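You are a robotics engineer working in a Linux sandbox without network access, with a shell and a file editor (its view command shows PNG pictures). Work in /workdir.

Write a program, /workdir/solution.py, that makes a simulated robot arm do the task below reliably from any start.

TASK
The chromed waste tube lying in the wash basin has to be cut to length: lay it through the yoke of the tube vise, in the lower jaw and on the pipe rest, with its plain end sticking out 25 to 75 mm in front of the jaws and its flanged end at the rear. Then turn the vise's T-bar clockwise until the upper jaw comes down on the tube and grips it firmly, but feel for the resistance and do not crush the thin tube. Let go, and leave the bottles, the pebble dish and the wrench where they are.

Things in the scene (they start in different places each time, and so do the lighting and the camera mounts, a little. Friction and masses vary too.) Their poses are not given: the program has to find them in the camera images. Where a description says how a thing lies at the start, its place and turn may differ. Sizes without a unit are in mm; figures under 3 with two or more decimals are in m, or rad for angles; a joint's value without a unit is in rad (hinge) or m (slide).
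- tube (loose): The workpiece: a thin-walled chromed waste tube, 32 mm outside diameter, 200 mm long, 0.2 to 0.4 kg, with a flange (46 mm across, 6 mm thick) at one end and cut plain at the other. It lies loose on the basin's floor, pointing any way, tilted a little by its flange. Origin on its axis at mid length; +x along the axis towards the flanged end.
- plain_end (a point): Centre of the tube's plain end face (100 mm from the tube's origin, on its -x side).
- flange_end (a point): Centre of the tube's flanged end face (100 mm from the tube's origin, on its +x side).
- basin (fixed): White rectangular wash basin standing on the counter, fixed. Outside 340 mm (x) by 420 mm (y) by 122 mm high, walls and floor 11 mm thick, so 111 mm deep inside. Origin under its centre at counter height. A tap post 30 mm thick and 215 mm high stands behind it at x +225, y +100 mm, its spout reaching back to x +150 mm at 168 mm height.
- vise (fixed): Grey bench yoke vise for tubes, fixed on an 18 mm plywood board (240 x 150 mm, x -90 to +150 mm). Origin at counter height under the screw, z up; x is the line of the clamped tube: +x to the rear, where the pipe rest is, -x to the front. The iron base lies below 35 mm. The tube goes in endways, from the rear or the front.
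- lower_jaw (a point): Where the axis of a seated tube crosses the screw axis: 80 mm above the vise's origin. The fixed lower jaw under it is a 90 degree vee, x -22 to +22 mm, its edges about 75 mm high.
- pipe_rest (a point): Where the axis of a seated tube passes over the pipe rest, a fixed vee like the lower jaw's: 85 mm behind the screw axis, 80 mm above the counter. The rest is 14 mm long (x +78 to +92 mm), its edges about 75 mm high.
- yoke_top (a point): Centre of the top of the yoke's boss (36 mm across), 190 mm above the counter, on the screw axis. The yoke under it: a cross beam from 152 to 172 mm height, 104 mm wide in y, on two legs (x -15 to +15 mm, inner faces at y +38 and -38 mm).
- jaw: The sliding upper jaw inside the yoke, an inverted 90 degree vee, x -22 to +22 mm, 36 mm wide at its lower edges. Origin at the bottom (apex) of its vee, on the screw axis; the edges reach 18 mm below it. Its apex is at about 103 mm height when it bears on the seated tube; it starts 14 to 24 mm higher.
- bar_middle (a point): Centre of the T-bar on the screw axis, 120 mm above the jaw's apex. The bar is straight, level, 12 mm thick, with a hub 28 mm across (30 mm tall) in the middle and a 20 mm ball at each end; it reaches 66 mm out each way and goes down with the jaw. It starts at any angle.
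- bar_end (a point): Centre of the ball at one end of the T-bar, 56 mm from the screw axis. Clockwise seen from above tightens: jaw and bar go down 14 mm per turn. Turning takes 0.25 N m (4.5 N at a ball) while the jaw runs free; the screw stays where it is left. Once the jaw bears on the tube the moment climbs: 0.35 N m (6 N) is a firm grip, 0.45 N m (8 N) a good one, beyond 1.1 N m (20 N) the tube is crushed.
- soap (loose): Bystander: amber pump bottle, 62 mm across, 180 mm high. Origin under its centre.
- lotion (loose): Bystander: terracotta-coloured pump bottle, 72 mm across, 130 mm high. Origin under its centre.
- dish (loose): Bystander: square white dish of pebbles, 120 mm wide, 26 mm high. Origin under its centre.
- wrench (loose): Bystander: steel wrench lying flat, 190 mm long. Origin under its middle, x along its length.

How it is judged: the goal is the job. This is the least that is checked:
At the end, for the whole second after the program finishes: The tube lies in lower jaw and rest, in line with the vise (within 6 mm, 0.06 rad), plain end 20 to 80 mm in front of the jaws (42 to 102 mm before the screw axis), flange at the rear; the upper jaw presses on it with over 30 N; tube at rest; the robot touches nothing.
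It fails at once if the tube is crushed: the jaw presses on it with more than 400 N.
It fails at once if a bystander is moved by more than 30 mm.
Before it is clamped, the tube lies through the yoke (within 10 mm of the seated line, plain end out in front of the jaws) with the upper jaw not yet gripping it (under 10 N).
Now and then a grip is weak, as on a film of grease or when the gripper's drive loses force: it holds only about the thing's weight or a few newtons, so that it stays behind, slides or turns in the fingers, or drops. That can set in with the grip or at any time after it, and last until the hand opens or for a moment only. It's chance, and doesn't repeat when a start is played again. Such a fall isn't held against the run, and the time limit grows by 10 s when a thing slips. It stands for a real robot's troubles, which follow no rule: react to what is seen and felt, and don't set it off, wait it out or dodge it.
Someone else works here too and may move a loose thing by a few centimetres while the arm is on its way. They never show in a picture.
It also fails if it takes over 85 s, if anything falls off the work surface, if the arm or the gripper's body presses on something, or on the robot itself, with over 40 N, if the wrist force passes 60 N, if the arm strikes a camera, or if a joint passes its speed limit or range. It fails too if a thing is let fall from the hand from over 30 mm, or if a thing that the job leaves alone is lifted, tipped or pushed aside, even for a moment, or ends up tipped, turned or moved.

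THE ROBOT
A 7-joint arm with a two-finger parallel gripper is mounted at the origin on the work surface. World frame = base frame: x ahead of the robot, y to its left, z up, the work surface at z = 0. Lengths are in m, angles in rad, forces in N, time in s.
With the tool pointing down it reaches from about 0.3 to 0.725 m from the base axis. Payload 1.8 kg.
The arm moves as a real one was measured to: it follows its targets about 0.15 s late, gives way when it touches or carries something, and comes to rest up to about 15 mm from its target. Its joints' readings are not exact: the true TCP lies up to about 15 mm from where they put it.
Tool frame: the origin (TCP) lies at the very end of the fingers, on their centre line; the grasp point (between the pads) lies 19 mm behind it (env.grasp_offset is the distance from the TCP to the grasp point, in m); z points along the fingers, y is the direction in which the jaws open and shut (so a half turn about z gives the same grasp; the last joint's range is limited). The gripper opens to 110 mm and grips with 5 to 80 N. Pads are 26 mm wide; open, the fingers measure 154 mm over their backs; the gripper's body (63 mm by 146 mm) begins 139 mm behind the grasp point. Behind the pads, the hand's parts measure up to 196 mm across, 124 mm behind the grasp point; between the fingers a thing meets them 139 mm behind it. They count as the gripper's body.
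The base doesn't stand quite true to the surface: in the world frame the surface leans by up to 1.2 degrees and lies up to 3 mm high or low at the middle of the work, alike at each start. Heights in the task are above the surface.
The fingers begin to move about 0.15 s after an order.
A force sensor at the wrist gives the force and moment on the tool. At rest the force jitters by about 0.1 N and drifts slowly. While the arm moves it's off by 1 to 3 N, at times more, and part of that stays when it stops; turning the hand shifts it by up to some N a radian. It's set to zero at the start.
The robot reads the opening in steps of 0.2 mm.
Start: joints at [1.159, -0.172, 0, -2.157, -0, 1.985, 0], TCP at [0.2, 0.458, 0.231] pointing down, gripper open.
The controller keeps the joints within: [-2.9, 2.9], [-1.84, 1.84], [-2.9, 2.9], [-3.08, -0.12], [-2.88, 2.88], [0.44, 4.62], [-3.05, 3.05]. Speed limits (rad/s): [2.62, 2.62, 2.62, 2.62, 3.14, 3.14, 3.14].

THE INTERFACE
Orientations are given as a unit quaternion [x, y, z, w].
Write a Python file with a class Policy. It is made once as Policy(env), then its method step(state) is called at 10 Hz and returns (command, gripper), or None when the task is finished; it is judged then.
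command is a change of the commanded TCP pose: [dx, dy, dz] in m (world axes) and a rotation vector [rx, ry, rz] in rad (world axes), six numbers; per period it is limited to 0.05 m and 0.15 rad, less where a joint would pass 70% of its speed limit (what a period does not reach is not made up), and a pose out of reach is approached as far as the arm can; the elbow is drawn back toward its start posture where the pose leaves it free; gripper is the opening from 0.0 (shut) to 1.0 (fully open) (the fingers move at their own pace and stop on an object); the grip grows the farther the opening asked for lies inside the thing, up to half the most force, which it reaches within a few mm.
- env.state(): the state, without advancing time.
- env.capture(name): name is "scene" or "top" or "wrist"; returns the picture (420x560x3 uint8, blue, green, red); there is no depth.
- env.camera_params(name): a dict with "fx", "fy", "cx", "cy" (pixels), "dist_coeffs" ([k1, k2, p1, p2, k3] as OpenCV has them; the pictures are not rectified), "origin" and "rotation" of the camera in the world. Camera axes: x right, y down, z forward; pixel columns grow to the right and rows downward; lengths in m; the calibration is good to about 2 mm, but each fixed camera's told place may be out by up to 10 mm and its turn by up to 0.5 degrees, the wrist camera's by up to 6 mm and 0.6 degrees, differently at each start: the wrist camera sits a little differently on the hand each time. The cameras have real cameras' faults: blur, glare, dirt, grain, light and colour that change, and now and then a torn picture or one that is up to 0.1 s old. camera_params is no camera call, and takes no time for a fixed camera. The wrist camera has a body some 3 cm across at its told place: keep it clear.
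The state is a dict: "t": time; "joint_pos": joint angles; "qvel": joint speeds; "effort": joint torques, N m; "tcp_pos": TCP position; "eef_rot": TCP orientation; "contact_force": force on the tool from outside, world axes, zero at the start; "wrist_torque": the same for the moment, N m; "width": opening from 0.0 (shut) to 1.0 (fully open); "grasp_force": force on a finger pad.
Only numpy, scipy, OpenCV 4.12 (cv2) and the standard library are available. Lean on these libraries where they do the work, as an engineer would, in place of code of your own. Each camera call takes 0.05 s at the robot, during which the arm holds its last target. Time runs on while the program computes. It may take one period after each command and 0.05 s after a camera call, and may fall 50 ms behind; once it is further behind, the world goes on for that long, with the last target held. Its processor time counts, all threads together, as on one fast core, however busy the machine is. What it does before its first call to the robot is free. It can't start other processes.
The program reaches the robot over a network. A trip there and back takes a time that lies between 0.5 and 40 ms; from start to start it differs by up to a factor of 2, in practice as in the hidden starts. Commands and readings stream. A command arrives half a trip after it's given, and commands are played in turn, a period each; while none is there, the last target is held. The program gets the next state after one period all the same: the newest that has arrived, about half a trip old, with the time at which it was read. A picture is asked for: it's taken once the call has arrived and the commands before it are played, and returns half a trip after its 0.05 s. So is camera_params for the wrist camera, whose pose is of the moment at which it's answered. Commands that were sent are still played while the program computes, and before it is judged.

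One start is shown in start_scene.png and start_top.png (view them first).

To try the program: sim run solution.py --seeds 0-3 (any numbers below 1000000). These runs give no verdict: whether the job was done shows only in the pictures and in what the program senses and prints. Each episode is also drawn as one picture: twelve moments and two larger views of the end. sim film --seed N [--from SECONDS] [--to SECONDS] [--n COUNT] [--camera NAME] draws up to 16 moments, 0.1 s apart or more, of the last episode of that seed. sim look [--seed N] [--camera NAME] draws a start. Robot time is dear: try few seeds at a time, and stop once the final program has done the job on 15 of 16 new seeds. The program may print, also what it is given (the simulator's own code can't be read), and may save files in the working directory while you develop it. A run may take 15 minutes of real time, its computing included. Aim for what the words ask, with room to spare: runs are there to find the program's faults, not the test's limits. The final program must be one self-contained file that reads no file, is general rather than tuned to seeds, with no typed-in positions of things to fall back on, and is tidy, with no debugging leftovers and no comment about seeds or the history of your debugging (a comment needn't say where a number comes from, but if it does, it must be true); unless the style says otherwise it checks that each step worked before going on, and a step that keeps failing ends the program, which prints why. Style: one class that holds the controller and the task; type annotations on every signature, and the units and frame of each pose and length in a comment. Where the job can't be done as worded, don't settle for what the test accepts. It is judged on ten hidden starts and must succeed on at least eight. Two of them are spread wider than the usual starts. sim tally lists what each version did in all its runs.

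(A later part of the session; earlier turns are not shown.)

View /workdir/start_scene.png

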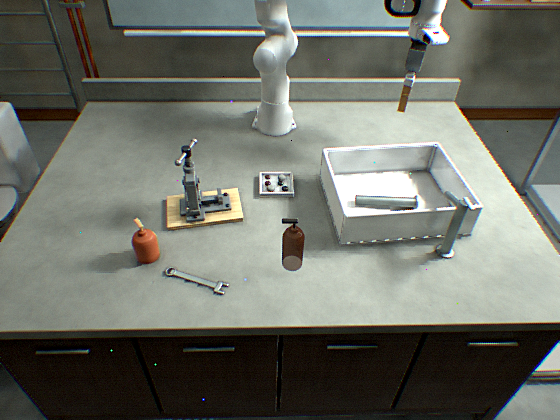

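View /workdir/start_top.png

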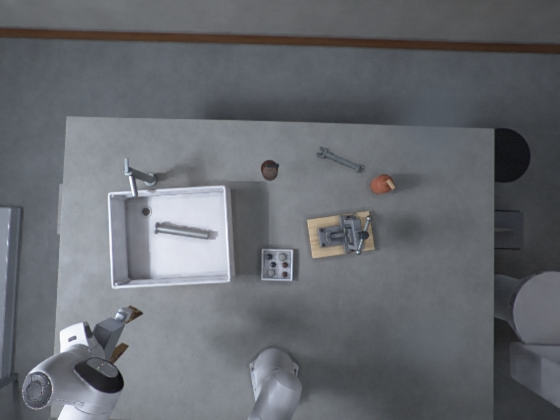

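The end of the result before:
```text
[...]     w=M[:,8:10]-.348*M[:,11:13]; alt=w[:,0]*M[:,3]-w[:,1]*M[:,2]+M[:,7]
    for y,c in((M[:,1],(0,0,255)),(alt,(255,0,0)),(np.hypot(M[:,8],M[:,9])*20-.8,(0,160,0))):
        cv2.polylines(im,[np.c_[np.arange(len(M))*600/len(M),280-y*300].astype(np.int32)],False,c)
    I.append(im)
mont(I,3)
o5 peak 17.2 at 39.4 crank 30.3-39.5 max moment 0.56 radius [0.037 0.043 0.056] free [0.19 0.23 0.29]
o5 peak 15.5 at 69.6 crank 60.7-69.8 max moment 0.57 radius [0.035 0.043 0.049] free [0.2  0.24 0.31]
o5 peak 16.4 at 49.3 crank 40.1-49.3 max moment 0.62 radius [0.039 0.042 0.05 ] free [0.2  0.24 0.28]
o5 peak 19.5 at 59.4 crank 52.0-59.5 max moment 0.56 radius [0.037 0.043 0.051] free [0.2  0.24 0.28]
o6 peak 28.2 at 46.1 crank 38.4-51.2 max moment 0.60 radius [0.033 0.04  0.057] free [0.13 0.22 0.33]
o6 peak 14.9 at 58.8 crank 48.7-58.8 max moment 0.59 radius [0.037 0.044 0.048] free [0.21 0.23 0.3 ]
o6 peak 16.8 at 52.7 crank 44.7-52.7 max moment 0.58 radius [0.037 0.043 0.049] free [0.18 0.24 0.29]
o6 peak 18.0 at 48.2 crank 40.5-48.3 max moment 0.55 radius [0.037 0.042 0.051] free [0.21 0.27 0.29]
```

```bash
cd /workdir && python3 - <<'E'
import pickle,numpy as np
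np.set_printoptions(precision=3,suppress=True,linewidth=200)
L,V,T,C,M=pickle.load(open('dev/d/run_1799216828358.pk','rb'))
c=np.array([.4827,-.2767])
for s,p,tr,o in L:
    if 38.2<s['t']<51.5:
        d=np.array(s['tcp_pos'])[:2]-c; e=p[:2]-c; u=d/np.linalg.norm(d); F=np.array(s['contact_force'])
        m=[x[1] for x in M if abs(x[0]-s['t'])<.01]
        print('%.1f'%s['t'],'r %.3f a %.2f | cmd r %.3f lag %.2f | z %.3f'%(np.linalg.norm(d),np.arctan2(d[1],d[0]),np.linalg.norm(e),(np.arctan2(d[1],d[0])-np.arctan2(e[1],e[0])+np.pi)%(2*np.pi)-np.pi,s['tcp_pos'][2]),'Fr %.1f Ft %.1f Fz %.1f'%(F[:2]@u,np.cross(u,F[:2]),F[2]),'trim r %.3f t %.3f'%(tr[:2]@u,np.cross(u,tr[:2])),np.round(m,2))
E
```

```text
38.2 r 0.042 a 2.20 | cmd r 0.043 lag 0.13 | z 0.234 Fr 2.2 Ft -2.1 Fz 0.1 trim r -0.008 t -0.002 []
38.4 r 0.042 a 2.20 | cmd r 0.043 lag 0.25 | z 0.234 Fr 2.1 Ft -1.3 Fz -0.4 trim r -0.006 t -0.003 [-0.]
38.5 r 0.043 a 2.14 | cmd r 0.043 lag 0.33 | z 0.234 Fr 2.6 Ft -1.3 Fz -1.2 trim r -0.003 t -0.003 [0.]
38.5 r 0.044 a 2.01 | cmd r 0.043 lag 0.33 | z 0.236 Fr 4.2 Ft -1.1 Fz 0.1 trim r -0.001 t -0.004 [-0.02]
38.6 r 0.045 a 1.89 | cmd r 0.043 lag 0.33 | z 0.237 Fr 2.8 Ft -1.5 Fz 1.2 trim r 0.001 t -0.002 [-0.01]
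38.8 r 0.045 a 1.78 | cmd r 0.043 lag 0.35 | z 0.236 Fr 3.4 Ft -1.1 Fz -0.5 trim r 0.002 t 0.000 [-0.01]
38.9 r 0.044 a 1.66 | cmd r 0.043 lag 0.37 | z 0.235 Fr 3.8 Ft -0.9 Fz -0.3 trim r 0.003 t 0.001 [0.01]
39.0 r 0.043 a 1.53 | cmd r 0.043 lag 0.37 | z 0.234 Fr 3.6 Ft -0.2 Fz -1.1 trim r 0.003 t 0.002 [-0.]
39.0 r 0.042 a 1.41 | cmd r 0.043 lag 0.38 | z 0.233 Fr 3.2 Ft 1.0 Fz -0.3 trim r 0.003 t 0.002 [0.01]
39.1 r 0.042 a 1.31 | cmd r 0.043 lag 0.41 | z 0.232 Fr 3.6 Ft 2.0 Fz -0.6 trim r 0.002 t 0.002 [0.06]
39.2 r 0.042 a 1.29 | cmd r 0.044 lag 0.52 | z 0.232 Fr 3.7 Ft 5.0 Fz 1.3 trim r 0.002 t 0.001 [0.23]
39.4 r 0.042 a 1.26 | cmd r 0.045 lag 0.62 | z 0.232 Fr 4.2 Ft 6.4 Fz -0.1 trim r 0.001 t -0.001 [0.25]
39.5 r 0.041 a 1.18 | cmd r 0.045 lag 0.67 | z 0.232 Fr 3.9 Ft 8.1 Fz 0.5 trim r 0.001 t -0.004 [0.27]
39.5 r 0.040 a 1.05 | cmd r 0.045 lag 0.67 | z 0.232 Fr 3.6 Ft 8.8 Fz 1.1 trim r 0.001 t -0.006 [0.27]
39.6 r 0.039 a 0.92 | cmd r 0.045 lag 0.67 | z 0.231 Fr 2.7 Ft 11.8 Fz 1.3 trim r 0.002 t -0.009 [0.28]
39.8 r 0.038 a 0.80 | cmd r 0.046 lag 0.68 | z 0.231 Fr 1.4 Ft 12.0 Fz 2.9 trim r 0.002 t -0.012 [0.28]
39.9 r 0.038 a 0.68 | cmd r 0.046 lag 0.68 | z 0.230 Fr -0.4 Ft 15.6 Fz 1.6 trim r 0.003 t -0.015 [0.3]
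40.0 r 0.037 a 0.52 | cmd r 0.045 lag 0.65 | z 0.230 Fr -0.0 Ft 12.8 Fz 0.6 trim r 0.005 t -0.020 [0.26]
40.0 r 0.038 a 0.36 | cmd r 0.045 lag 0.62 | z 0.230 Fr -1.7 Ft 14.7 Fz 0.1 trim r 0.007 t -0.021 [0.27]
40.1 r 0.038 a 0.20 | cmd r 0.044 lag 0.60 | z 0.229 Fr -2.3 Ft 16.0 Fz 0.5 trim r 0.008 t -0.023 [0.26]
40.2 r 0.040 a -0.03 | cmd r 0.043 lag 0.50 | z 0.229 Fr -2.4 Ft 13.8 Fz 0.4 trim r 0.009 t -0.021 [0.26]
40.4 r 0.040 a -0.26 | cmd r 0.043 lag 0.40 | z 0.229 Fr -4.5 Ft 11.6 Fz -0.2 trim r 0.010 t -0.020 [0.25]
40.5 r 0.041 a -0.43 | cmd r 0.043 lag 0.35 | z 0.229 Fr -7.1 Ft 12.1 Fz -0.3 trim r 0.012 t -0.022 [0.24]
40.5 r 0.042 a -0.56 | cmd r 0.043 lag 0.35 | z 0.228 Fr -8.1 Ft 11.4 Fz -0.1 trim r 0.014 t -0.024 [0.22]
40.6 r 0.042 a -0.68 | cmd r 0.043 lag 0.37 | z 0.228 Fr -10.0 Ft 11.9 Fz 0.9 trim r 0.017 t -0.025 [0.22]
40.8 r 0.041 a -0.79 | cmd r 0.043 lag 0.38 | z 0.227 Fr -10.5 Ft 11.4 Fz -0.3 trim r 0.018 t -0.025 [0.22]
40.9 r 0.041 a -0.95 | cmd r 0.043 lag 0.36 | z 0.227 Fr -12.8 Ft 10.1 Fz 0.3 trim r 0.019 t -0.024 [0.21]
41.0 r 0.039 a -1.09 | cmd r 0.043 lag 0.34 | z 0.227 Fr -13.6 Ft 8.4 Fz -0.4 trim r 0.021 t -0.023 [0.23]
41.0 r 0.038 a -1.23 | cmd r 0.043 lag 0.33 | z 0.226 Fr -13.6 Ft 12.7 Fz -7.6 trim r 0.022 t -0.022 [0.14]
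41.1 r 0.039 a -1.25 | cmd r 0.043 lag 0.45 | z 0.226 Fr -14.2 Ft 15.0 Fz -3.8 trim r 0.021 t -0.025 [0.06]
41.2 r 0.039 a -1.26 | cmd r 0.044 lag 0.56 | z 0.226 Fr -12.8 Ft 17.9 Fz -3.5 trim r 0.019 t -0.028 [0.14]
41.4 r 0.038 a -1.32 | cmd r 0.045 lag 0.64 | z 0.226 Fr -12.6 Ft 19.8 Fz -4.8 trim r 0.018 t -0.031 [0.13]
41.5 r 0.038 a -1.39 | cmd r 0.046 lag 0.70 | z 0.226 Fr -13.5 Ft 22.8 Fz -5.7 trim r 0.018 t -0.029 [0.09]
41.5 r 0.037 a -1.50 | cmd r 0.046 lag 0.71 | z 0.226 Fr -13.5 Ft 21.1 Fz -7.9 trim r 0.019 t -0.027 [0.19]
41.6 r 0.036 a -1.63 | cmd r 0.046 lag 0.71 | z 0.225 Fr -14.2 Ft 20.6 Fz -8.5 trim r 0.019 t -0.024 [0.07]
41.8 r 0.037 a -1.69 | cmd r 0.047 lag 0.79 | z 0.226 Fr -12.7 Ft 20.6 Fz -8.0 trim r 0.018 t -0.023 [0.06]
41.9 r 0.037 a -1.77 | cmd r 0.049 lag 0.84 | z 0.226 Fr -12.2 Ft 17.5 Fz -5.3 trim r 0.015 t -0.025 [0.1]
42.0 r 0.036 a -1.87 | cmd r 0.049 lag 0.87 | z 0.227 Fr -13.0 Ft 17.6 Fz -7.7 trim r 0.014 t -0.021 [0.12]
42.0 r 0.035 a -2.01 | cmd r 0.049 lag 0.86 | z 0.227 Fr -12.7 Ft 12.1 Fz 1.2 trim r 0.013 t -0.021 [0.08]
42.1 r 0.034 a -2.15 | cmd r 0.049 lag 0.85 | z 0.228 Fr -11.5 Ft 18.8 Fz -8.6 trim r 0.012 t -0.021 [0.09]
42.2 r 0.034 a -2.25 | cmd r 0.050 lag 0.88 | z 0.227 Fr -10.3 Ft 20.5 Fz -8.4 trim r 0.010 t -0.023 [0.1]
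42.4 r 0.033 a -2.33 | cmd r 0.051 lag 0.93 | z 0.227 Fr -8.2 Ft 21.6 Fz -8.1 trim r 0.007 t -0.026 [0.1]
42.5 r 0.032 a -2.48 | cmd r 0.051 lag 0.91 | z 0.227 Fr -8.8 Ft 21.3 Fz -8.8 trim r 0.008 t -0.030 [0.16]
42.5 r 0.033 a -2.75 | cmd r 0.047 lag 0.76 | z 0.227 Fr -6.0 Ft 8.2 Fz -0.1 trim r 0.009 t -0.028 [0.22]
42.6 r 0.044 a 3.08 | cmd r 0.043 lag 0.45 | z 0.226 Fr -8.4 Ft 1.6 Fz -2.3 trim r 0.018 t -0.022 [0.17]
42.8 r 0.047 a 2.88 | cmd r 0.043 lag 0.37 | z 0.227 Fr -6.6 Ft 3.7 Fz -2.0 trim r 0.019 t -0.022 [0.15]
42.9 r 0.046 a 2.76 | cmd r 0.043 lag 0.38 | z 0.226 Fr -7.9 Ft 3.9 Fz -0.3 trim r 0.018 t -0.021 [0.2]
43.0 r 0.045 a 2.64 | cmd r 0.043 lag 0.40 | z 0.226 Fr -5.7 Ft 4.3 Fz 1.5 trim r 0.017 t -0.021 [0.2]
43.0 r 0.044 a 2.53 | cmd r 0.043 lag 0.41 | z 0.225 Fr -5.9 Ft 4.5 Fz 1.7 trim r 0.016 t -0.021 [0.23]
43.1 r 0.044 a 2.40 | cmd r 0.043 lag 0.41 | z 0.223 Fr -4.5 Ft 5.3 Fz 3.5 trim r 0.016 t -0.021 [0.23]
43.2 r 0.042 a 2.24 | cmd r 0.044 lag 0.32 | z 0.223 Fr -4.9 Ft 6.7 Fz 3.5 trim r 0.018 t -0.020 [0.25]
43.4 r 0.041 a 2.08 | cmd r 0.043 lag 0.23 | z 0.222 Fr -6.8 Ft 6.5 Fz 4.0 trim r 0.021 t -0.018 [0.23]
43.5 r 0.041 a 1.96 | cmd r 0.043 lag 0.17 | z 0.222 Fr -7.7 Ft 6.9 Fz 4.6 trim r 0.023 t -0.016 [0.23]
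43.5 r 0.040 a 1.91 | cmd r 0.043 lag 0.18 | z 0.222 Fr -6.3 Ft 5.3 Fz 5.2 trim r 0.024 t -0.015 [0.25]
43.6 r 0.040 a 1.84 | cmd r 0.043 lag 0.18 | z 0.222 Fr -6.9 Ft 5.6 Fz 6.1 trim r 0.023 t -0.017 [0.24]
43.8 r 0.040 a 1.80 | cmd r 0.043 lag 0.21 | z 0.222 Fr -7.9 Ft 5.5 Fz 4.7 trim r 0.022 t -0.019 [0.25]
43.9 r 0.039 a 1.75 | cmd r 0.043 lag 0.22 | z 0.221 Fr -8.2 Ft 6.9 Fz 4.8 trim r 0.023 t -0.020 [0.24]
44.0 r 0.039 a 1.74 | cmd r 0.043 lag 0.27 | z 0.221 Fr -7.3 Ft 10.5 Fz 7.3 trim r 0.023 t -0.022 [0.27]
44.0 r 0.039 a 1.72 | cmd r 0.043 lag 0.32 | z 0.221 Fr -6.9 Ft 11.7 Fz 7.1 trim r 0.023 t -0.024 [0.27]
44.1 r 0.039 a 1.67 | cmd r 0.044 lag 0.34 | z 0.221 Fr -7.4 Ft 12.3 Fz 7.7 trim r 0.024 t -0.026 [0.29]
44.2 r 0.040 a 1.61 | cmd r 0.044 lag 0.34 | z 0.219 Fr -9.8 Ft 13.0 Fz 7.6 trim r 0.025 t -0.028 [0.31]
44.4 r 0.039 a 1.50 | cmd r 0.043 lag 0.30 | z 0.219 Fr -10.0 Ft 12.2 Fz 7.3 trim r 0.028 t -0.028 [0.32]
44.5 r 0.039 a 1.38 | cmd r 0.043 lag 0.24 | z 0.219 Fr -12.3 Ft 13.8 Fz 9.3 trim r 0.031 t -0.026 [0.29]
44.5 r 0.040 a 1.34 | cmd r 0.043 lag 0.26 | z 0.219 Fr -11.3 Ft 14.7 Fz 9.9 trim r 0.031 t -0.027 [0.32]
44.6 r 0.040 a 1.27 | cmd r 0.043 lag 0.26 | z 0.219 Fr -10.0 Ft 14.5 Fz 8.7 trim r 0.032 t -0.024 [0.34]
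44.8 r 0.040 a 1.21 | cmd r 0.043 lag 0.26 | z 0.219 Fr -13.4 Ft 14.4 Fz 12.7 trim r 0.032 t -0.021 [0.35]
44.9 r 0.040 a 1.15 | cmd r 0.043 lag 0.27 | z 0.219 Fr -12.9 Ft 13.6 Fz 9.8 trim r 0.031 t -0.018 [0.31]
45.0 r 0.040 a 1.13 | cmd r 0.043 lag 0.31 | z 0.219 Fr -12.3 Ft 14.4 Fz 9.9 trim r 0.030 t -0.017 [0.31]
45.0 r 0.040 a 1.11 | cmd r 0.044 lag 0.36 | z 0.219 Fr -11.2 Ft 15.0 Fz 10.2 trim r 0.028 t -0.016 [0.32]
45.1 r 0.040 a 1.10 | cmd r 0.044 lag 0.41 | z 0.219 Fr -10.9 Ft 15.5 Fz 10.1 trim r 0.026 t -0.015 [0.33]
45.2 r 0.040 a 1.08 | cmd r 0.045 lag 0.46 | z 0.219 Fr -9.9 Ft 16.4 Fz 10.5 trim r 0.023 t -0.015 [0.34]
45.4 r 0.039 a 1.06 | cmd r 0.046 lag 0.51 | z 0.219 Fr -8.7 Ft 17.3 Fz 10.5 trim r 0.021 t -0.015 [0.34]
45.5 r 0.039 a 1.05 | cmd r 0.046 lag 0.55 | z 0.219 Fr -8.0 Ft 17.7 Fz 10.4 trim r 0.018 t -0.017 [0.33]
45.5 r 0.039 a 1.01 | cmd r 0.047 lag 0.59 | z 0.219 Fr -6.8 Ft 17.8 Fz 9.4 trim r 0.013 t -0.018 [0.41]
45.6 r 0.039 a 0.93 | cmd r 0.047 lag 0.57 | z 0.218 Fr -6.6 Ft 18.7 Fz 11.4 trim r 0.009 t -0.020 [0.34]
45.8 r 0.038 a 0.89 | cmd r 0.047 lag 0.60 | z 0.218 Fr -5.8 Ft 20.5 Fz 11.9 trim r 0.006 t -0.022 [0.34]
45.9 r 0.038 a 0.86 | cmd r 0.048 lag 0.63 | z 0.218 Fr -4.1 Ft 21.4 Fz 12.6 trim r 0.003 t -0.024 [0.33]
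46.0 r 0.038 a 0.81 | cmd r 0.048 lag 0.65 | z 0.218 Fr -2.5 Ft 22.2 Fz 12.4 trim r 0.001 t -0.027 [0.32]
46.0 r 0.037 a 0.75 | cmd r 0.048 lag 0.65 | z 0.218 Fr -2.4 Ft 23.8 Fz 12.8 trim r -0.001 t -0.031 [0.33]
46.1 r 0.037 a 0.68 | cmd r 0.048 lag 0.64 | z 0.217 Fr -2.7 Ft 25.0 Fz 12.7 trim r 0.000 t -0.038 [0.34]
46.2 r 0.037 a 0.56 | cmd r 0.047 lag 0.59 | z 0.216 Fr -3.3 Ft 19.1 Fz 6.3 trim r 0.005 t -0.038 [0.38]
46.4 r 0.042 a 0.24 | cmd r 0.044 lag 0.33 | z 0.213 Fr -0.5 Ft 13.3 Fz 2.4 trim r 0.014 t -0.033 [0.28]
46.5 r 0.052 a 0.01 | cmd r 0.043 lag 0.17 | z 0.209 Fr -4.0 Ft 10.1 Fz 3.0 trim r 0.020 t -0.029 [0.23]
46.5 r 0.057 a -0.10 | cmd r 0.043 lag 0.12 | z 0.207 Fr -4.2 Ft 10.2 Fz 1.6 trim r 0.022 t -0.027 [0.24]
46.6 r 0.057 a -0.18 | cmd r 0.043 lag 0.11 | z 0.208 Fr -3.2 Ft 7.6 Fz -1.5 trim r 0.019 t -0.026 [0.18]
46.8 r 0.056 a -0.26 | cmd r 0.043 lag 0.09 | z 0.208 Fr -3.9 Ft 9.4 Fz -2.6 trim r 0.010 t -0.023 [0.24]
46.9 r 0.055 a -0.33 | cmd r 0.043 lag 0.09 | z 0.208 Fr -5.4 Ft 9.8 Fz -3.3 trim r 0.006 t -0.022 [0.25]
47.0 r 0.054 a -0.40 | cmd r 0.043 lag 0.09 | z 0.208 Fr -4.1 Ft 9.5 Fz -3.0 trim r 0.004 t -0.021 [0.23]
47.0 r 0.052 a -0.46 | cmd r 0.043 lag 0.09 | z 0.209 Fr -3.3 Ft 9.2 Fz -5.8 trim r 0.003 t -0.021 [0.23]
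47.1 r 0.050 a -0.52 | cmd r 0.043 lag 0.10 | z 0.210 Fr -3.5 Ft 9.2 Fz -5.9 trim r 0.001 t -0.020 [0.22]
47.2 r 0.049 a -0.57 | cmd r 0.043 lag 0.11 | z 0.212 Fr -3.9 Ft 9.8 Fz -6.6 trim r -0.002 t -0.020 [0.21]
47.4 r 0.048 a -0.62 | cmd r 0.043 lag 0.12 | z 0.214 Fr -3.2 Ft 8.1 Fz -5.2 trim r -0.003 t -0.019 [0.21]
47.5 r 0.046 a -0.67 | cmd r 0.043 lag 0.14 | z 0.216 Fr -3.1 Ft 8.8 Fz -5.7 trim r -0.004 t -0.019 [0.22]
47.5 r 0.045 a -0.71 | cmd r 0.043 lag 0.16 | z 0.219 Fr -2.8 Ft 8.4 Fz -2.7 trim r -0.006 t -0.019 [0.22]
47.6 r 0.044 a -0.78 | cmd r 0.043 lag 0.16 | z 0.221 Fr -0.6 Ft 7.8 Fz -2.0 trim r -0.005 t -0.019 [0.2]
47.8 r 0.043 a -0.86 | cmd r 0.043 lag 0.15 | z 0.222 Fr -1.5 Ft 7.8 Fz -2.1 trim r -0.004 t -0.019 [0.2]
47.9 r 0.042 a -0.93 | cmd r 0.043 lag 0.14 | z 0.221 Fr -2.4 Ft 7.6 Fz -0.9 trim r -0.004 t -0.018 [0.2]
48.0 r 0.042 a -0.98 | cmd r 0.043 lag 0.16 | z 0.220 Fr -2.7 Ft 7.8 Fz 0.6 trim r -0.003 t -0.018 [0.19]
48.0 r 0.041 a -1.01 | cmd r 0.043 lag 0.18 | z 0.220 Fr -3.5 Ft 8.1 Fz 2.1 trim r -0.003 t -0.018 [0.2]
48.1 r 0.041 a -1.06 | cmd r 0.043 lag 0.21 | z 0.219 Fr -4.1 Ft 7.8 Fz 3.2 trim r -0.001 t -0.017 [0.2]
48.2 r 0.041 a -1.11 | cmd r 0.043 lag 0.21 | z 0.219 Fr -4.4 Ft 7.1 Fz 2.7 trim r 0.000 t -0.017 [0.2]
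48.4 r 0.041 a -1.18 | cmd r 0.043 lag 0.21 | z 0.217 Fr -3.3 Ft 9.2 Fz 1.8 trim r 0.002 t -0.017 [0.19]
48.5 r 0.041 a -1.25 | cmd r 0.043 lag 0.21 | z 0.215 Fr -3.2 Ft 8.0 Fz 3.6 trim r 0.004 t -0.017 [0.17]
48.5 r 0.042 a -1.29 | cmd r 0.043 lag 0.23 | z 0.215 Fr -4.3 Ft 8.9 Fz 3.1 trim r 0.004 t -0.017 [0.17]
48.6 r 0.041 a -1.34 | cmd r 0.043 lag 0.25 | z 0.215 Fr -4.4 Ft 9.7 Fz 3.1 trim r 0.005 t -0.018 [0.17]
48.8 r 0.041 a -1.39 | cmd r 0.043 lag 0.27 | z 0.215 Fr -5.1 Ft 8.3 Fz 4.0 trim r 0.005 t -0.019 [0.15]
48.9 r 0.040 a -1.47 | cmd r 0.043 lag 0.25 | z 0.214 Fr -6.3 Ft 9.7 Fz 0.5 trim r 0.006 t -0.019 [0.18]
49.0 r 0.040 a -1.57 | cmd r 0.043 lag 0.22 | z 0.212 Fr -7.3 Ft 7.8 Fz 4.4 trim r 0.008 t -0.019 [0.16]
49.0 r 0.039 a -1.64 | cmd r 0.043 lag 0.21 | z 0.213 Fr -7.8 Ft 8.6 Fz 0.3 trim r 0.009 t -0.019 [0.16]
49.1 r 0.039 a -1.71 | cmd r 0.043 lag 0.20 | z 0.212 Fr -8.1 Ft 7.5 Fz 1.6 trim r 0.011 t -0.020 [0.16]
49.2 r 0.038 a -1.77 | cmd r 0.043 lag 0.20 | z 0.212 Fr -8.6 Ft 7.8 Fz 0.2 trim r 0.012 t -0.020 [0.16]
49.4 r 0.038 a -1.84 | cmd r 0.043 lag 0.21 | z 0.212 Fr -8.3 Ft 9.0 Fz -0.3 trim r 0.013 t -0.020 [0.16]
49.5 r 0.038 a -1.90 | cmd r 0.043 lag 0.21 | z 0.212 Fr -9.4 Ft 8.6 Fz -1.2 trim r 0.014 t -0.020 [0.16]
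49.5 r 0.038 a -1.96 | cmd r 0.043 lag 0.21 | z 0.212 Fr -10.4 Ft 8.2 Fz -1.7 trim r 0.015 t -0.020 [0.16]
49.6 r 0.038 a -2.02 | cmd r 0.043 lag 0.22 | z 0.212 Fr -10.6 Ft 8.3 Fz -2.7 trim r 0.016 t -0.020 [0.15]
49.8 r 0.038 a -2.07 | cmd r 0.043 lag 0.23 | z 0.212 Fr -11.1 Ft 9.3 Fz -3.6 trim r 0.017 t -0.020 [0.16]
49.9 r 0.038 a -2.13 | cmd r 0.043 lag 0.24 | z 0.212 Fr -11.4 Ft 9.1 Fz -4.5 trim r 0.017 t -0.019 [0.15]
50.0 r 0.038 a -2.18 | cmd r 0.043 lag 0.25 | z 0.212 Fr -11.5 Ft 9.5 Fz -5.6 trim r 0.017 t -0.019 [0.14]
50.0 r 0.038 a -2.23 | cmd r 0.043 lag 0.27 | z 0.212 Fr -11.4 Ft 10.1 Fz -5.9 trim r 0.017 t -0.019 [0.15]
50.1 r 0.038 a -2.28 | cmd r 0.043 lag 0.28 | z 0.211 Fr -11.2 Ft 10.6 Fz -6.3 trim r 0.016 t -0.020 [0.14]
50.2 r 0.038 a -2.34 | cmd r 0.043 lag 0.29 | z 0.212 Fr -8.8 Ft 8.3 Fz -2.4 trim r 0.016 t -0.019 [0.15]
50.4 r 0.039 a -2.39 | cmd r 0.043 lag 0.31 | z 0.213 Fr -10.0 Ft 8.1 Fz -5.1 trim r 0.015 t -0.020 [0.18]
50.5 r 0.039 a -2.46 | cmd r 0.043 lag 0.29 | z 0.213 Fr -10.0 Ft 8.5 Fz -5.5 trim r 0.016 t -0.022 [0.16]
50.5 r 0.039 a -2.53 | cmd r 0.043 lag 0.30 | z 0.214 Fr -6.8 Ft 6.6 Fz -3.9 trim r 0.015 t -0.021 [0.2]
50.6 r 0.041 a -2.57 | cmd r 0.043 lag 0.32 | z 0.215 Fr -5.7 Ft 6.4 Fz -3.0 trim r 0.015 t -0.023 [0.25]
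50.8 r 0.042 a -2.65 | cmd r 0.043 lag 0.30 | z 0.216 Fr -6.0 Ft 7.2 Fz -3.6 trim r 0.015 t -0.024 [0.31]
50.9 r 0.043 a -2.72 | cmd r 0.043 lag 0.30 | z 0.216 Fr -6.0 Ft 9.1 Fz -3.9 trim r 0.014 t -0.025 [0.41]
51.0 r 0.044 a -2.76 | cmd r 0.043 lag 0.26 | z 0.216 Fr -5.5 Ft 11.5 Fz -4.2 trim r 0.015 t -0.024 [0.52]
51.0 r 0.044 a -2.78 | cmd r 0.043 lag 0.24 | z 0.216 Fr -4.0 Ft 12.9 Fz -3.9 trim r 0.016 t -0.024 []
51.1 r 0.044 a -2.79 | cmd r 0.043 lag 0.23 | z 0.216 Fr -5.0 Ft 13.5 Fz -4.3 trim r 0.016 t -0.024 []
51.2 r 0.044 a -2.79 | cmd r 0.043 lag 0.13 | z 0.216 Fr -5.1 Ft 13.5 Fz -4.1 trim r 0.012 t -0.027 [0.6]
51.4 r 0.044 a -2.79 | cmd r 0.042 lag -0.08 | z 0.216 Fr -5.0 Ft 13.4 Fz -4.2 trim r 0.011 t -0.033 []
51.5 r 0.045 a -2.78 | cmd r 0.042 lag -0.28 | z 0.216 Fr -6.1 Ft 10.9 Fz -2.8 trim r 0.013 t -0.035 []
<stdin>:9: DeprecationWarning: Arrays of 2-dimensional vectors are deprecated. Use arrays of 3-dimensional vectors instead. (deprecated in NumPy 2.0)
```

```bash
cd /workdir && sed -n '/    def _run/,/    def _check_hold/p' solution.py; sim run solution.py --seeds 100-107
```

```text
    def _run(self) -> Steps:
        """The whole job."""
        self._aim_at(np.r_[self.tcp, np.arctan2(self.axes[1, 0], self.axes[0, 0]), 0.0, 0.0])
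        self.sent = (self.tcp, Rotation.from_matrix(self.axes))
        for job, tries in ((self._survey, 4), (self._load_vise, 5), (self._clamp, 3)):
            for _ in range(tries):
                try:
                    yield from job()
                    break
                except RuntimeError as trouble:
                    self._report(trouble)
                    yield from self._recover()
            else:
                self._report(f"giving up: {job.__name__.strip('_')} went wrong {tries} times, for the reasons above.")
                return

    def _survey(self) -> Steps:
        """Find basin and vise in the fixed cameras, and set the wrist camera's place by the fingertips."""
        views = [self._look("top"), self._look("scene")]
        self.basin, basin_match = find_basin(views)
        self.vise, vise_match = find_vise(views)
        self.camera_shift = np.zeros(3)
        view = self._look("wrist")
        self.camera = ((view.origin - self.tcp) @ self.axes, self.axes.T @ view.axes)
        shift, finger_match = find_fingers(self._in_tool_frame(view), self.state["width"] * FULL_OPENING)
        self.camera_shift = -shift
        yield from self._wait(self.PERIOD)
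        if basin_match < 0.25 or vise_match < 0.4:
            raise RuntimeError("the basin or the vise is not to be seen")
        if finger_match < 0.06 or np.abs(shift).max() > 0.012:
            raise RuntimeError("the wrist camera does not show the fingertips")

    def _load_vise(self) -> Steps:
        """Fetch the tube and leave it in the vise, sticking out as asked."""
        if self.hold is not None:
            yield from self._put_down()
        tube, self.laid = self.laid, None
        if tube is None:
            tube = yield from self._search()
        yield from self._pick(tube)
        yield from self._carry()
        flange = yield from self._thread()
        for _ in range(3):
            yield from self._push(flange)
            stick_out = yield from self._sight_seated_tube()
            if abs(stick_out - self.STICK_OUT) < 0.017:
                self._report(f"the tube lies in the vise, {stick_out * 1e3:.0f} mm out")
                return
            flange = 2 * TUBE_HALF - JAW_HALF - stick_out
        raise RuntimeError(f"the tube stays {stick_out * 1e3:.0f} mm out")

    def _floor_under(self, point: Array) -> Array:
        """The spot (m, world) on the basin's floor or the counter under a world point."""
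        return np.append(point[:2], self.vise[2] + BASIN_WALL * inside_basin(self.basin, 0.0)(point))

    def _locate_tube(self, view: View, spot: Array, half: float, allowed: Region,
                     guess: Optional[Array] = None) -> tuple[Array, float]:
        """As find_tube. A lost tube is taken to lean unless it is seen well lying flat beside the vise.

        A guess of its tube pose helps with a leaning one.
        """
        tube, match = find_tube(view, spot, half, allowed, False)
        x, y, _ = to_local(self.vise, tube[:3] + np.linspace(-0.09, 0.09, 7)[:, None] * tube_axis(tube)).T
        on_vise = ((BOARD_FRONT < x) & (x < BOARD_REAR) & (np.abs(y) < BOARD_HALF)).any()
        if self.lost_at is None or (match > 0.32 and not on_vise):
            return tube, match
        fits = [find_tube(view, spot, half, allowed, True)]
        return best_of(fits if guess is None else fits + [refit_tube(view, guess, spot[2])])

    def _search(self) -> Steps:
        """Look down on the basin, and on where the tube was lost; returns the tube pose."""
        lost = self.lost_at is not None
        spots = [(self._floor_under(self.basin[:3]), inside_basin(self.basin, 0.01))]
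        if lost:
            near_basin = inside_basin(self.basin, -0.015)
            outside = (np.append(self.lost_at[:2], self.vise[2]), common(within_reach, lambda p: ~near_basin(p)))
            spots.insert(int(near_basin(self.lost_at)), outside)
        fits = []
        # A second round from another side (m) gets past glare and dirt.
        for aside, (spot, allowed) in product((0.0, 0.06), spots):
            yaw = self.pose[3] if lost else np.arctan2(spot[1], spot[0])
            above = self._hand_pose(spot - 0.075 * heading(yaw) + aside * heading(yaw + np.pi / 2), yaw)
            above[2] = self.SAFE_HEIGHT if lost else 0.26
            yield from self._move(above)
            yield from self._settle(0.02)
            view = self._look("wrist")
            for radius in (0.1, 0.34) if lost else (0.34,):  # m
                region = common(allowed, around(spot, radius), ahead_in_view(view, self.tcp))  # clear of the fingers
                fits.append(self._locate_tube(view, spot, min(radius, 0.2), region))
                if fits[-1][1] > (0.32 if lost else 0.3):
                    return fits[-1][0]
        tube, match = best_of(fits)
        if match < 0.22:
            raise RuntimeError("the tube is not to be seen")
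        return tube

    def _pick(self, tube: Array) -> Steps:
        """Take a close look at the tube near a tube pose, and grip it."""
        self.opening = self.OPENING
        for _ in range(3):
            grip = self._grip_pose(tube)
            high = self._drawn_back(grip, 0.14)
            route = [self._drawn_back(grip, 0.07)]
            if np.linalg.norm(grip[:2] - self.pose[:2]) > 0.06 or abs(grip[3] - self.pose[3]) > 0.3:
                level = self.pose[2] if not inside_basin(self.basin, 0.0)(grip[:3]) else min(self.pose[2], 0.25)
                route = [self._raised(high[2]), np.r_[high[:2], max(level, high[2]), high[3:]], high] + route
            yield from self._move(*route)
            yield from self._settle(0.006)
            view = self._look("wrist")
            tube, match = self._locate_tube(view, self._floor_under(tube[:3]), 0.07, around(tube, 0.08), tube)
            if match < 0.27:
                raise RuntimeError("the tube is not where it seemed to be")
            seen_from, grip = grip, self._grip_pose(tube)
            if np.linalg.norm(grip[:2] - seen_from[:2]) < 0.025 and abs(grip[3] - seen_from[3]) < 0.2:
                break
        else:
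            raise RuntimeError("the tube is somewhere else at each look")
        if self.lost_at is None:  # the counter's height as the arm reads it
            self.vise[2] = tube[2] - LYING_HEIGHT - BASIN_WALL

        yield from self._move(self._drawn_back(grip, 0.048), speed=0.09)
        if (yield from self._feel(grip, 0.06, 6.0)):
            if np.linalg.norm(self.tcp - grip[:3]) > 0.01:
                raise RuntimeError("the fingers were stopped on their way down to the tube")
            yield from self._move(self._drawn_back(self.pose, 0.004), speed=0.05)
        else:
            yield from self._settle(0.002, 0.8)
        yield from self._set_opening(0.0)
        if not 0.024 < self.state["width"] * FULL_OPENING < 0.035 or self.state["grasp_force"] < 15:
            raise RuntimeError("the fingers did not close firmly on the tube")
        depth = (self.tcp - tube[:3] - self.GRIP[0] * tube_axis(tube)) @ self.axes[:, 2]
        dip = np.arcsin(-tube_axis(tube) @ self.axes[:, 2])
        view = self._in_tool_frame(self._look("wrist"))
        hold, match = find_held_tube(view, np.array([self.GRIP[0], depth, dip]), 0.03)
        if match < 0.15 or not 0.035 < hold[0] < 0.07:
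            raise RuntimeError("the tube does not lie in the fingers as it should")
        self.hold = hold

    def _check_hold(self, view: Optional[View] = None) -> None:
seed 100: ran (41.86 s, 2.15 s of it while the program computed)
  peaks (forces smoothed over 0.04 s; joint_speed as a share of its limit): {'wrist_N': 15.86, 'joint_speed': 0.52}
  printed:
    25.7 s: the tube lies in the vise, 47 mm out
    40.1 s: clamped with 0.59 N m, T-bar at 221 mm
seed 101: ran (42.33 s, 2.44 s of it while the program computed)
  peaks (forces smoothed over 0.04 s; joint_speed as a share of its limit): {'wrist_N': 16.02, 'joint_speed': 0.44}
  printed:
    25.6 s: the tube lies in the vise, 47 mm out
    40.6 s: clamped with 0.58 N m, T-bar at 222 mm
seed 102: ran (39.76 s, 2.34 s of it while the program computed)
  peaks (forces smoothed over 0.04 s; joint_speed as a share of its limit): {'wrist_N': 16.31, 'joint_speed': 0.52}
  printed:
    25.9 s: the tube lies in the vise, 48 mm out
    38.0 s: clamped with 0.56 N m, T-bar at 223 mm
seed 103: ran (41.6 s, 2.8 s of it while the program computed)
  peaks (forces smoothed over 0.04 s; joint_speed as a share of its limit): {'wrist_N': 15.6, 'joint_speed': 0.46}
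  printed:
    26.3 s: the tube lies in the vise, 48 mm out
    39.8 s: clamped with 0.54 N m, T-bar at 225 mm
seed 104: ran (42.41 s, 2.0 s of it while the program computed)
  peaks (forces smoothed over 0.04 s; joint_speed as a share of its limit): {'wrist_N': 15.73, 'joint_speed': 0.45}
  printed:
    28.4 s: the tube lies in the vise, 47 mm out
    40.7 s: clamped with 0.59 N m, T-bar at 221 mm
seed 105: ran (41.97 s, 2.17 s of it while the program computed)
  peaks (forces smoothed over 0.04 s; joint_speed as a share of its limit): {'wrist_N': 16.24, 'joint_speed': 0.45}
  printed:
    25.2 s: the tube lies in the vise, 48 mm out
    40.2 s: clamped with 0.58 N m, T-bar at 222 mm
seed 106: ran (39.49 s, 2.2 s of it while the program computed)
  peaks (forces smoothed over 0.04 s; joint_speed as a share of its limit): {'wrist_N': 19.97, 'joint_speed': 0.33}
  printed:
    24.0 s: the tube lies in the vise, 47 mm out
    37.7 s: clamped with 0.55 N m, T-bar at 222 mm
seed 107: ran (42.9 s, 2.08 s of it while the program computed)
  peaks (forces smoothed over 0.04 s; joint_speed as a share of its limit): {'wrist_N': 17.69, 'joint_speed': 0.45}
  printed:
    25.2 s: the tube lies in the vise, 49 mm out
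    41.1 s: clamped with 0.57 N m, T-bar at 225 mm
seed 100 drawn, picture: /workdir/pics/film_89_100.png
seed 101 drawn, picture: /workdir/pics/film_89_101.png
seed 102 drawn, picture: /workdir/pics/film_89_102.png
seed 103 drawn, picture: /workdir/pics/film_89_103.png
seed 104 drawn, picture: /workdir/pics/film_89_104.png
seed 105 drawn, picture: /workdir/pics/film_89_105.png
seed 106 drawn, picture: /workdir/pics/film_89_106.png
seed 107 drawn, picture: /workdir/pics/film_89_107.png
8 run
```

```bash
cd /workdir && sim run solution.py --seeds 108-115
```

View /workdir/pics/film_89_106.png

```text
seed 108: ran (44.38 s, 2.08 s of it while the program computed)
  peaks (forces smoothed over 0.04 s; joint_speed as a share of its limit): {'wrist_N': 15.82, 'joint_speed': 0.46}
  printed:
    27.5 s: the tube lies in the vise, 47 mm out
    42.6 s: clamped with 0.58 N m, T-bar at 222 mm
seed 109: ran (42.85 s, 2.03 s of it while the program computed)
  peaks (forces smoothed over 0.04 s; joint_speed as a share of its limit): {'wrist_N': 16.12, 'joint_speed': 0.46}
  printed:
    28.1 s: the tube lies in the vise, 47 mm out
    41.1 s: clamped with 0.54 N m, T-bar at 225 mm
seed 110: ran (42.99 s, 2.09 s of it while the program computed)
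  peaks (forces smoothed over 0.04 s; joint_speed as a share of its limit): {'wrist_N': 16.98, 'joint_speed': 0.51}
  printed:
    25.2 s: the tube lies in the vise, 47 mm out
    41.2 s: clamped with 0.59 N m, T-bar at 222 mm
seed 111: ran (44.25 s, 2.44 s of it while the program computed)
  peaks (forces smoothed over 0.04 s; joint_speed as a share of its limit): {'wrist_N': 14.63, 'joint_speed': 0.46}
  printed:
    26.5 s: the tube lies in the vise, 48 mm out
    42.5 s: clamped with 0.59 N m, T-bar at 223 mm
seed 112: ran (42.58 s, 3.34 s of it while the program computed)
  peaks (forces smoothed over 0.04 s; joint_speed as a share of its limit): {'wrist_N': 19.44, 'joint_speed': 0.46}
  printed:
    26.8 s: the tube lies in the vise, 47 mm out
    40.8 s: clamped with 0.59 N m, T-bar at 218 mm
seed 113: ran (45.84 s, 2.45 s of it while the program computed)
  peaks (forces smoothed over 0.04 s; joint_speed as a share of its limit): {'wrist_N': 17.57, 'joint_speed': 0.45}
  printed:
    28.3 s: the tube lies in the vise, 49 mm out
    44.1 s: clamped with 0.58 N m, T-bar at 221 mm
seed 114: ran (47.33 s, 3.12 s of it while the program computed)
  peaks (forces smoothed over 0.04 s; joint_speed as a share of its limit): {'wrist_N': 17.62, 'joint_speed': 0.51}
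  printed:
    31.9 s: the tube lies in the vise, 47 mm out
    45.5 s: clamped with 0.60 N m, T-bar at 224 mm
seed 115: ran (46.04 s, 2.42 s of it while the program computed)
  peaks (forces smoothed over 0.04 s; joint_speed as a share of its limit): {'wrist_N': 17.65, 'joint_speed': 0.36}
  printed:
    24.6 s: the tube lies in the vise, 47 mm out
    44.2 s: clamped with 0.55 N m, T-bar at 217 mm
seed 108 drawn, picture: /workdir/pics/film_97_108.png
seed 109 drawn, picture: /workdir/pics/film_97_109.png
seed 110 drawn, picture: /workdir/pics/film_97_110.png
seed 111 drawn, picture: /workdir/pics/film_97_111.png
seed 112 drawn, picture: /workdir/pics/film_97_112.png
seed 113 drawn, picture: /workdir/pics/film_97_113.png
seed 114 drawn, picture: /workdir/pics/film_97_114.png
seed 115 drawn, picture: /workdir/pics/film_97_115.png
8 run
```

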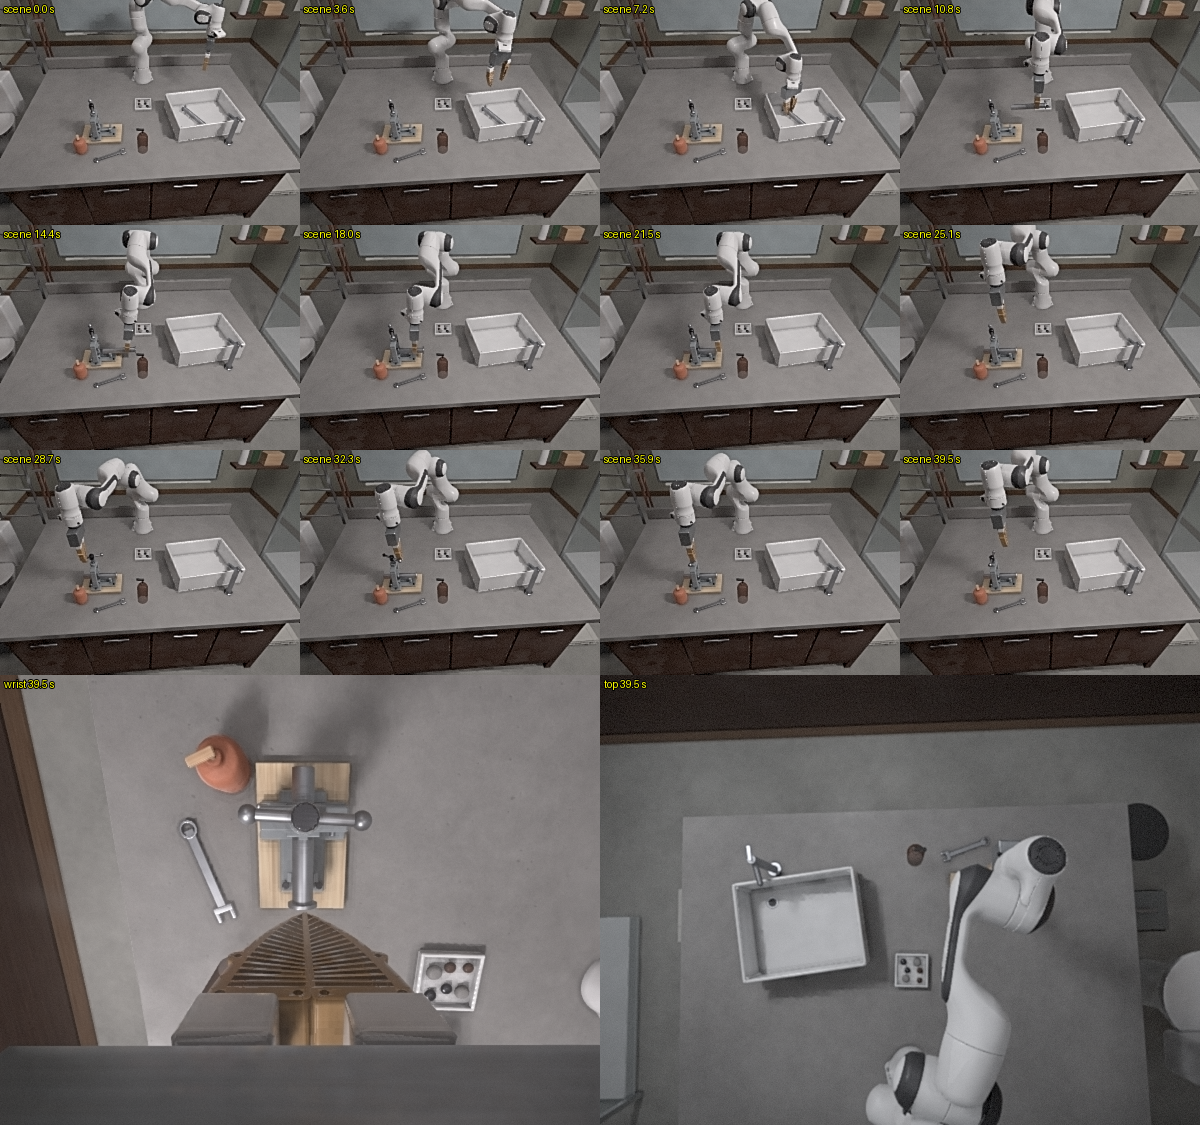

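```bash
cd /workdir && sim tally; python3 - <<'E'
import cv2,glob,numpy as np
I=[]
for s in range(100,116):
    im=cv2.imread(glob.glob('pics/film_*_%d.png'%s)[0])[675:1000,130:480].copy(); cv2.putText(im,str(s),(5,25),0,.8,(0,255,255),2); I.append(im)
cv2.imwrite('m.png',np.vstack([np.hstack(I[i:i+4]) for i in range(0,16,4)]))
E
grep -n -i -E "seed|debug|open\(|pickle|TODO" solution.py
```

View /workdir/m.png

```text
versions 1-1: 1 runs
version 2, dev/starts.py: 16 runs, on seeds 10-25; peak wrist force 0 N, highest fall 0 mm, largest shift of a thing to be left alone 0 mm
version 3, dev/run.py: 1 runs, on seeds 3; peak wrist force 19 N, highest fall 3 mm, largest shift of a thing to be left alone 1 mm
version 4, dev/run.py: 12 runs, on seeds 10-21; peak wrist force 3 N, highest fall 0 mm, largest shift of a thing to be left alone 0 mm
version 5, dev/run.py: 1 runs, on seeds 3; peak wrist force 22 N, highest fall 0 mm, largest shift of a thing to be left alone 0 mm
version 6, dev/run.py: 4 runs, on seeds 10-13; peak wrist force 40 N, highest fall 1 mm, largest shift of a thing to be left alone 0 mm
version 7, dev/run.py: 3 runs, on seeds 10-12; peak wrist force 17 N, highest fall 0 mm, largest shift of a thing to be left alone 0 mm
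version 8, dev/run.py: 12 runs, on seeds 14-25; peak wrist force 27 N, highest fall 3 mm, largest shift of a thing to be left alone 0 mm
version 9, dev/run.py: 14 runs, on seeds 23-24,30-41; peak wrist force 34 N, highest fall 0 mm, largest shift of a thing to be left alone 0 mm
version 10, dev/run.py: 8 runs, on seeds 42-49; peak wrist force 22 N, highest fall 4 mm, largest shift of a thing to be left alone 0 mm
version 11, dev/run.py: 5 runs, on seeds 50-54; peak wrist force 44 N, highest fall 156 mm, largest shift of a thing to be left alone 0 mm
version 12, dev/run.py: 4 runs, on seeds 54-57; peak wrist force 26 N, highest fall 142 mm, largest shift of a thing to be left alone 0 mm
version 13, solution.py as it stands: 16 runs, on seeds 100-115; peak wrist force 20 N, highest fall 0 mm, largest shift of a thing to be left alone 0 mm
```

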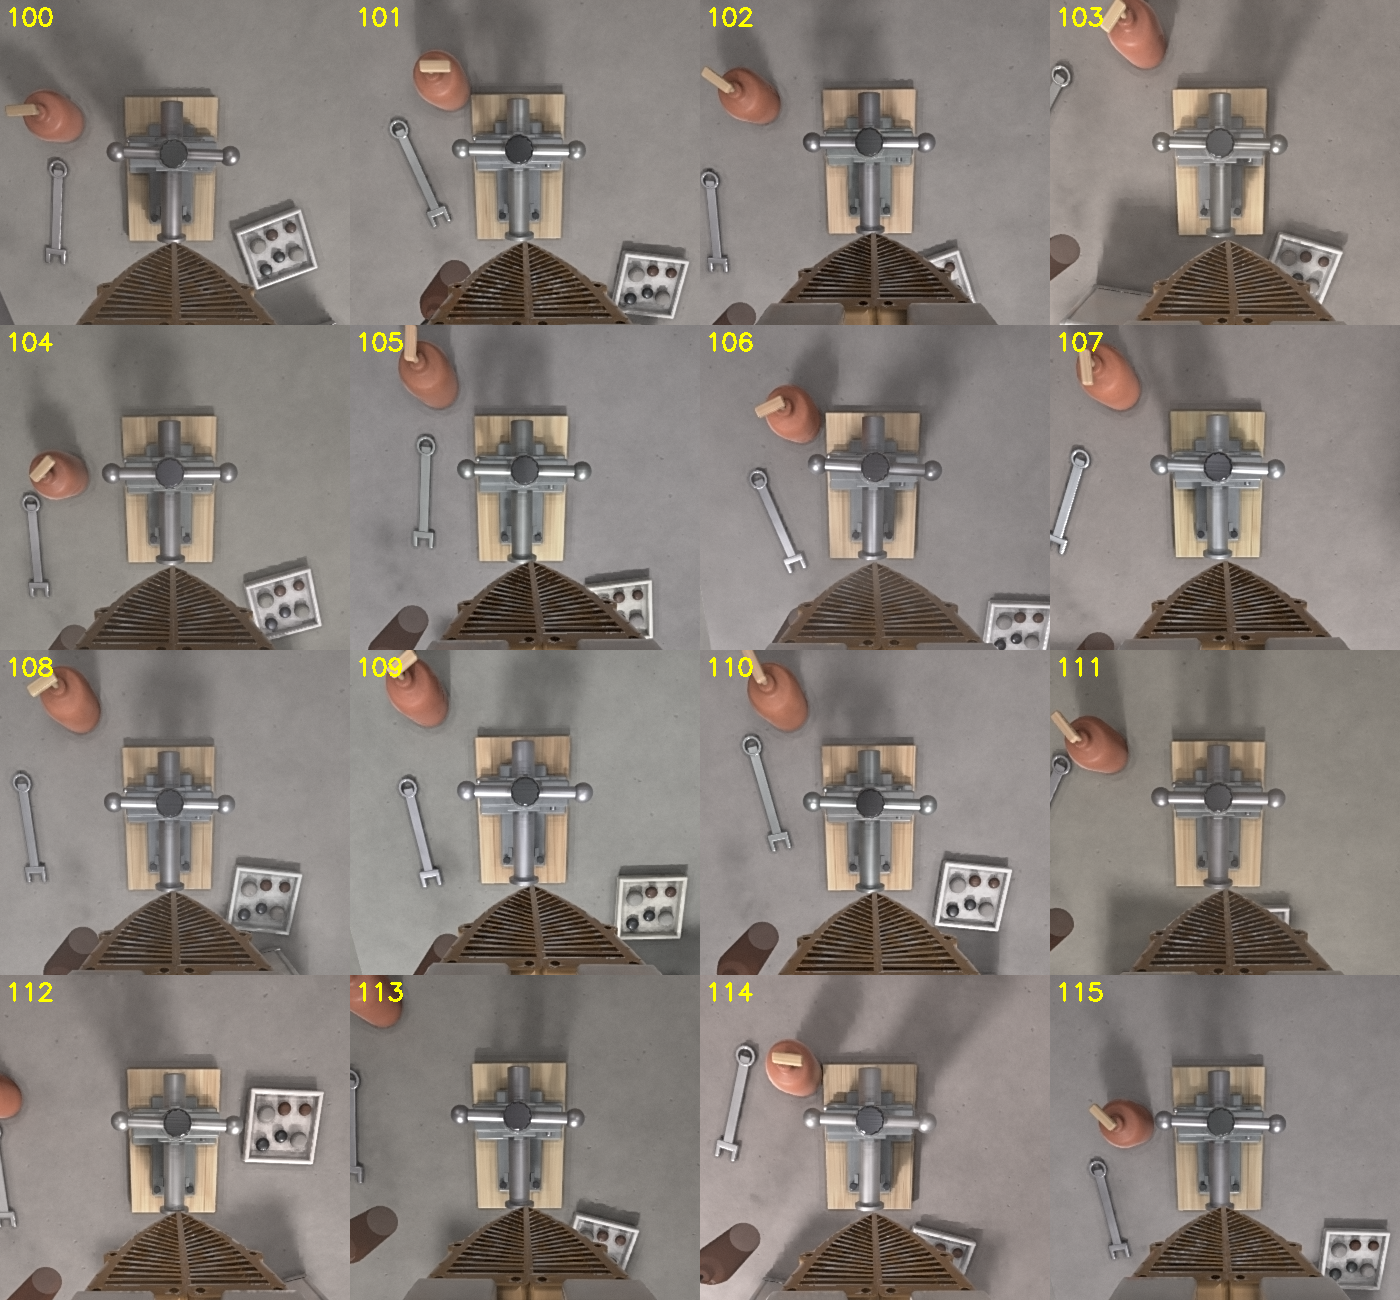

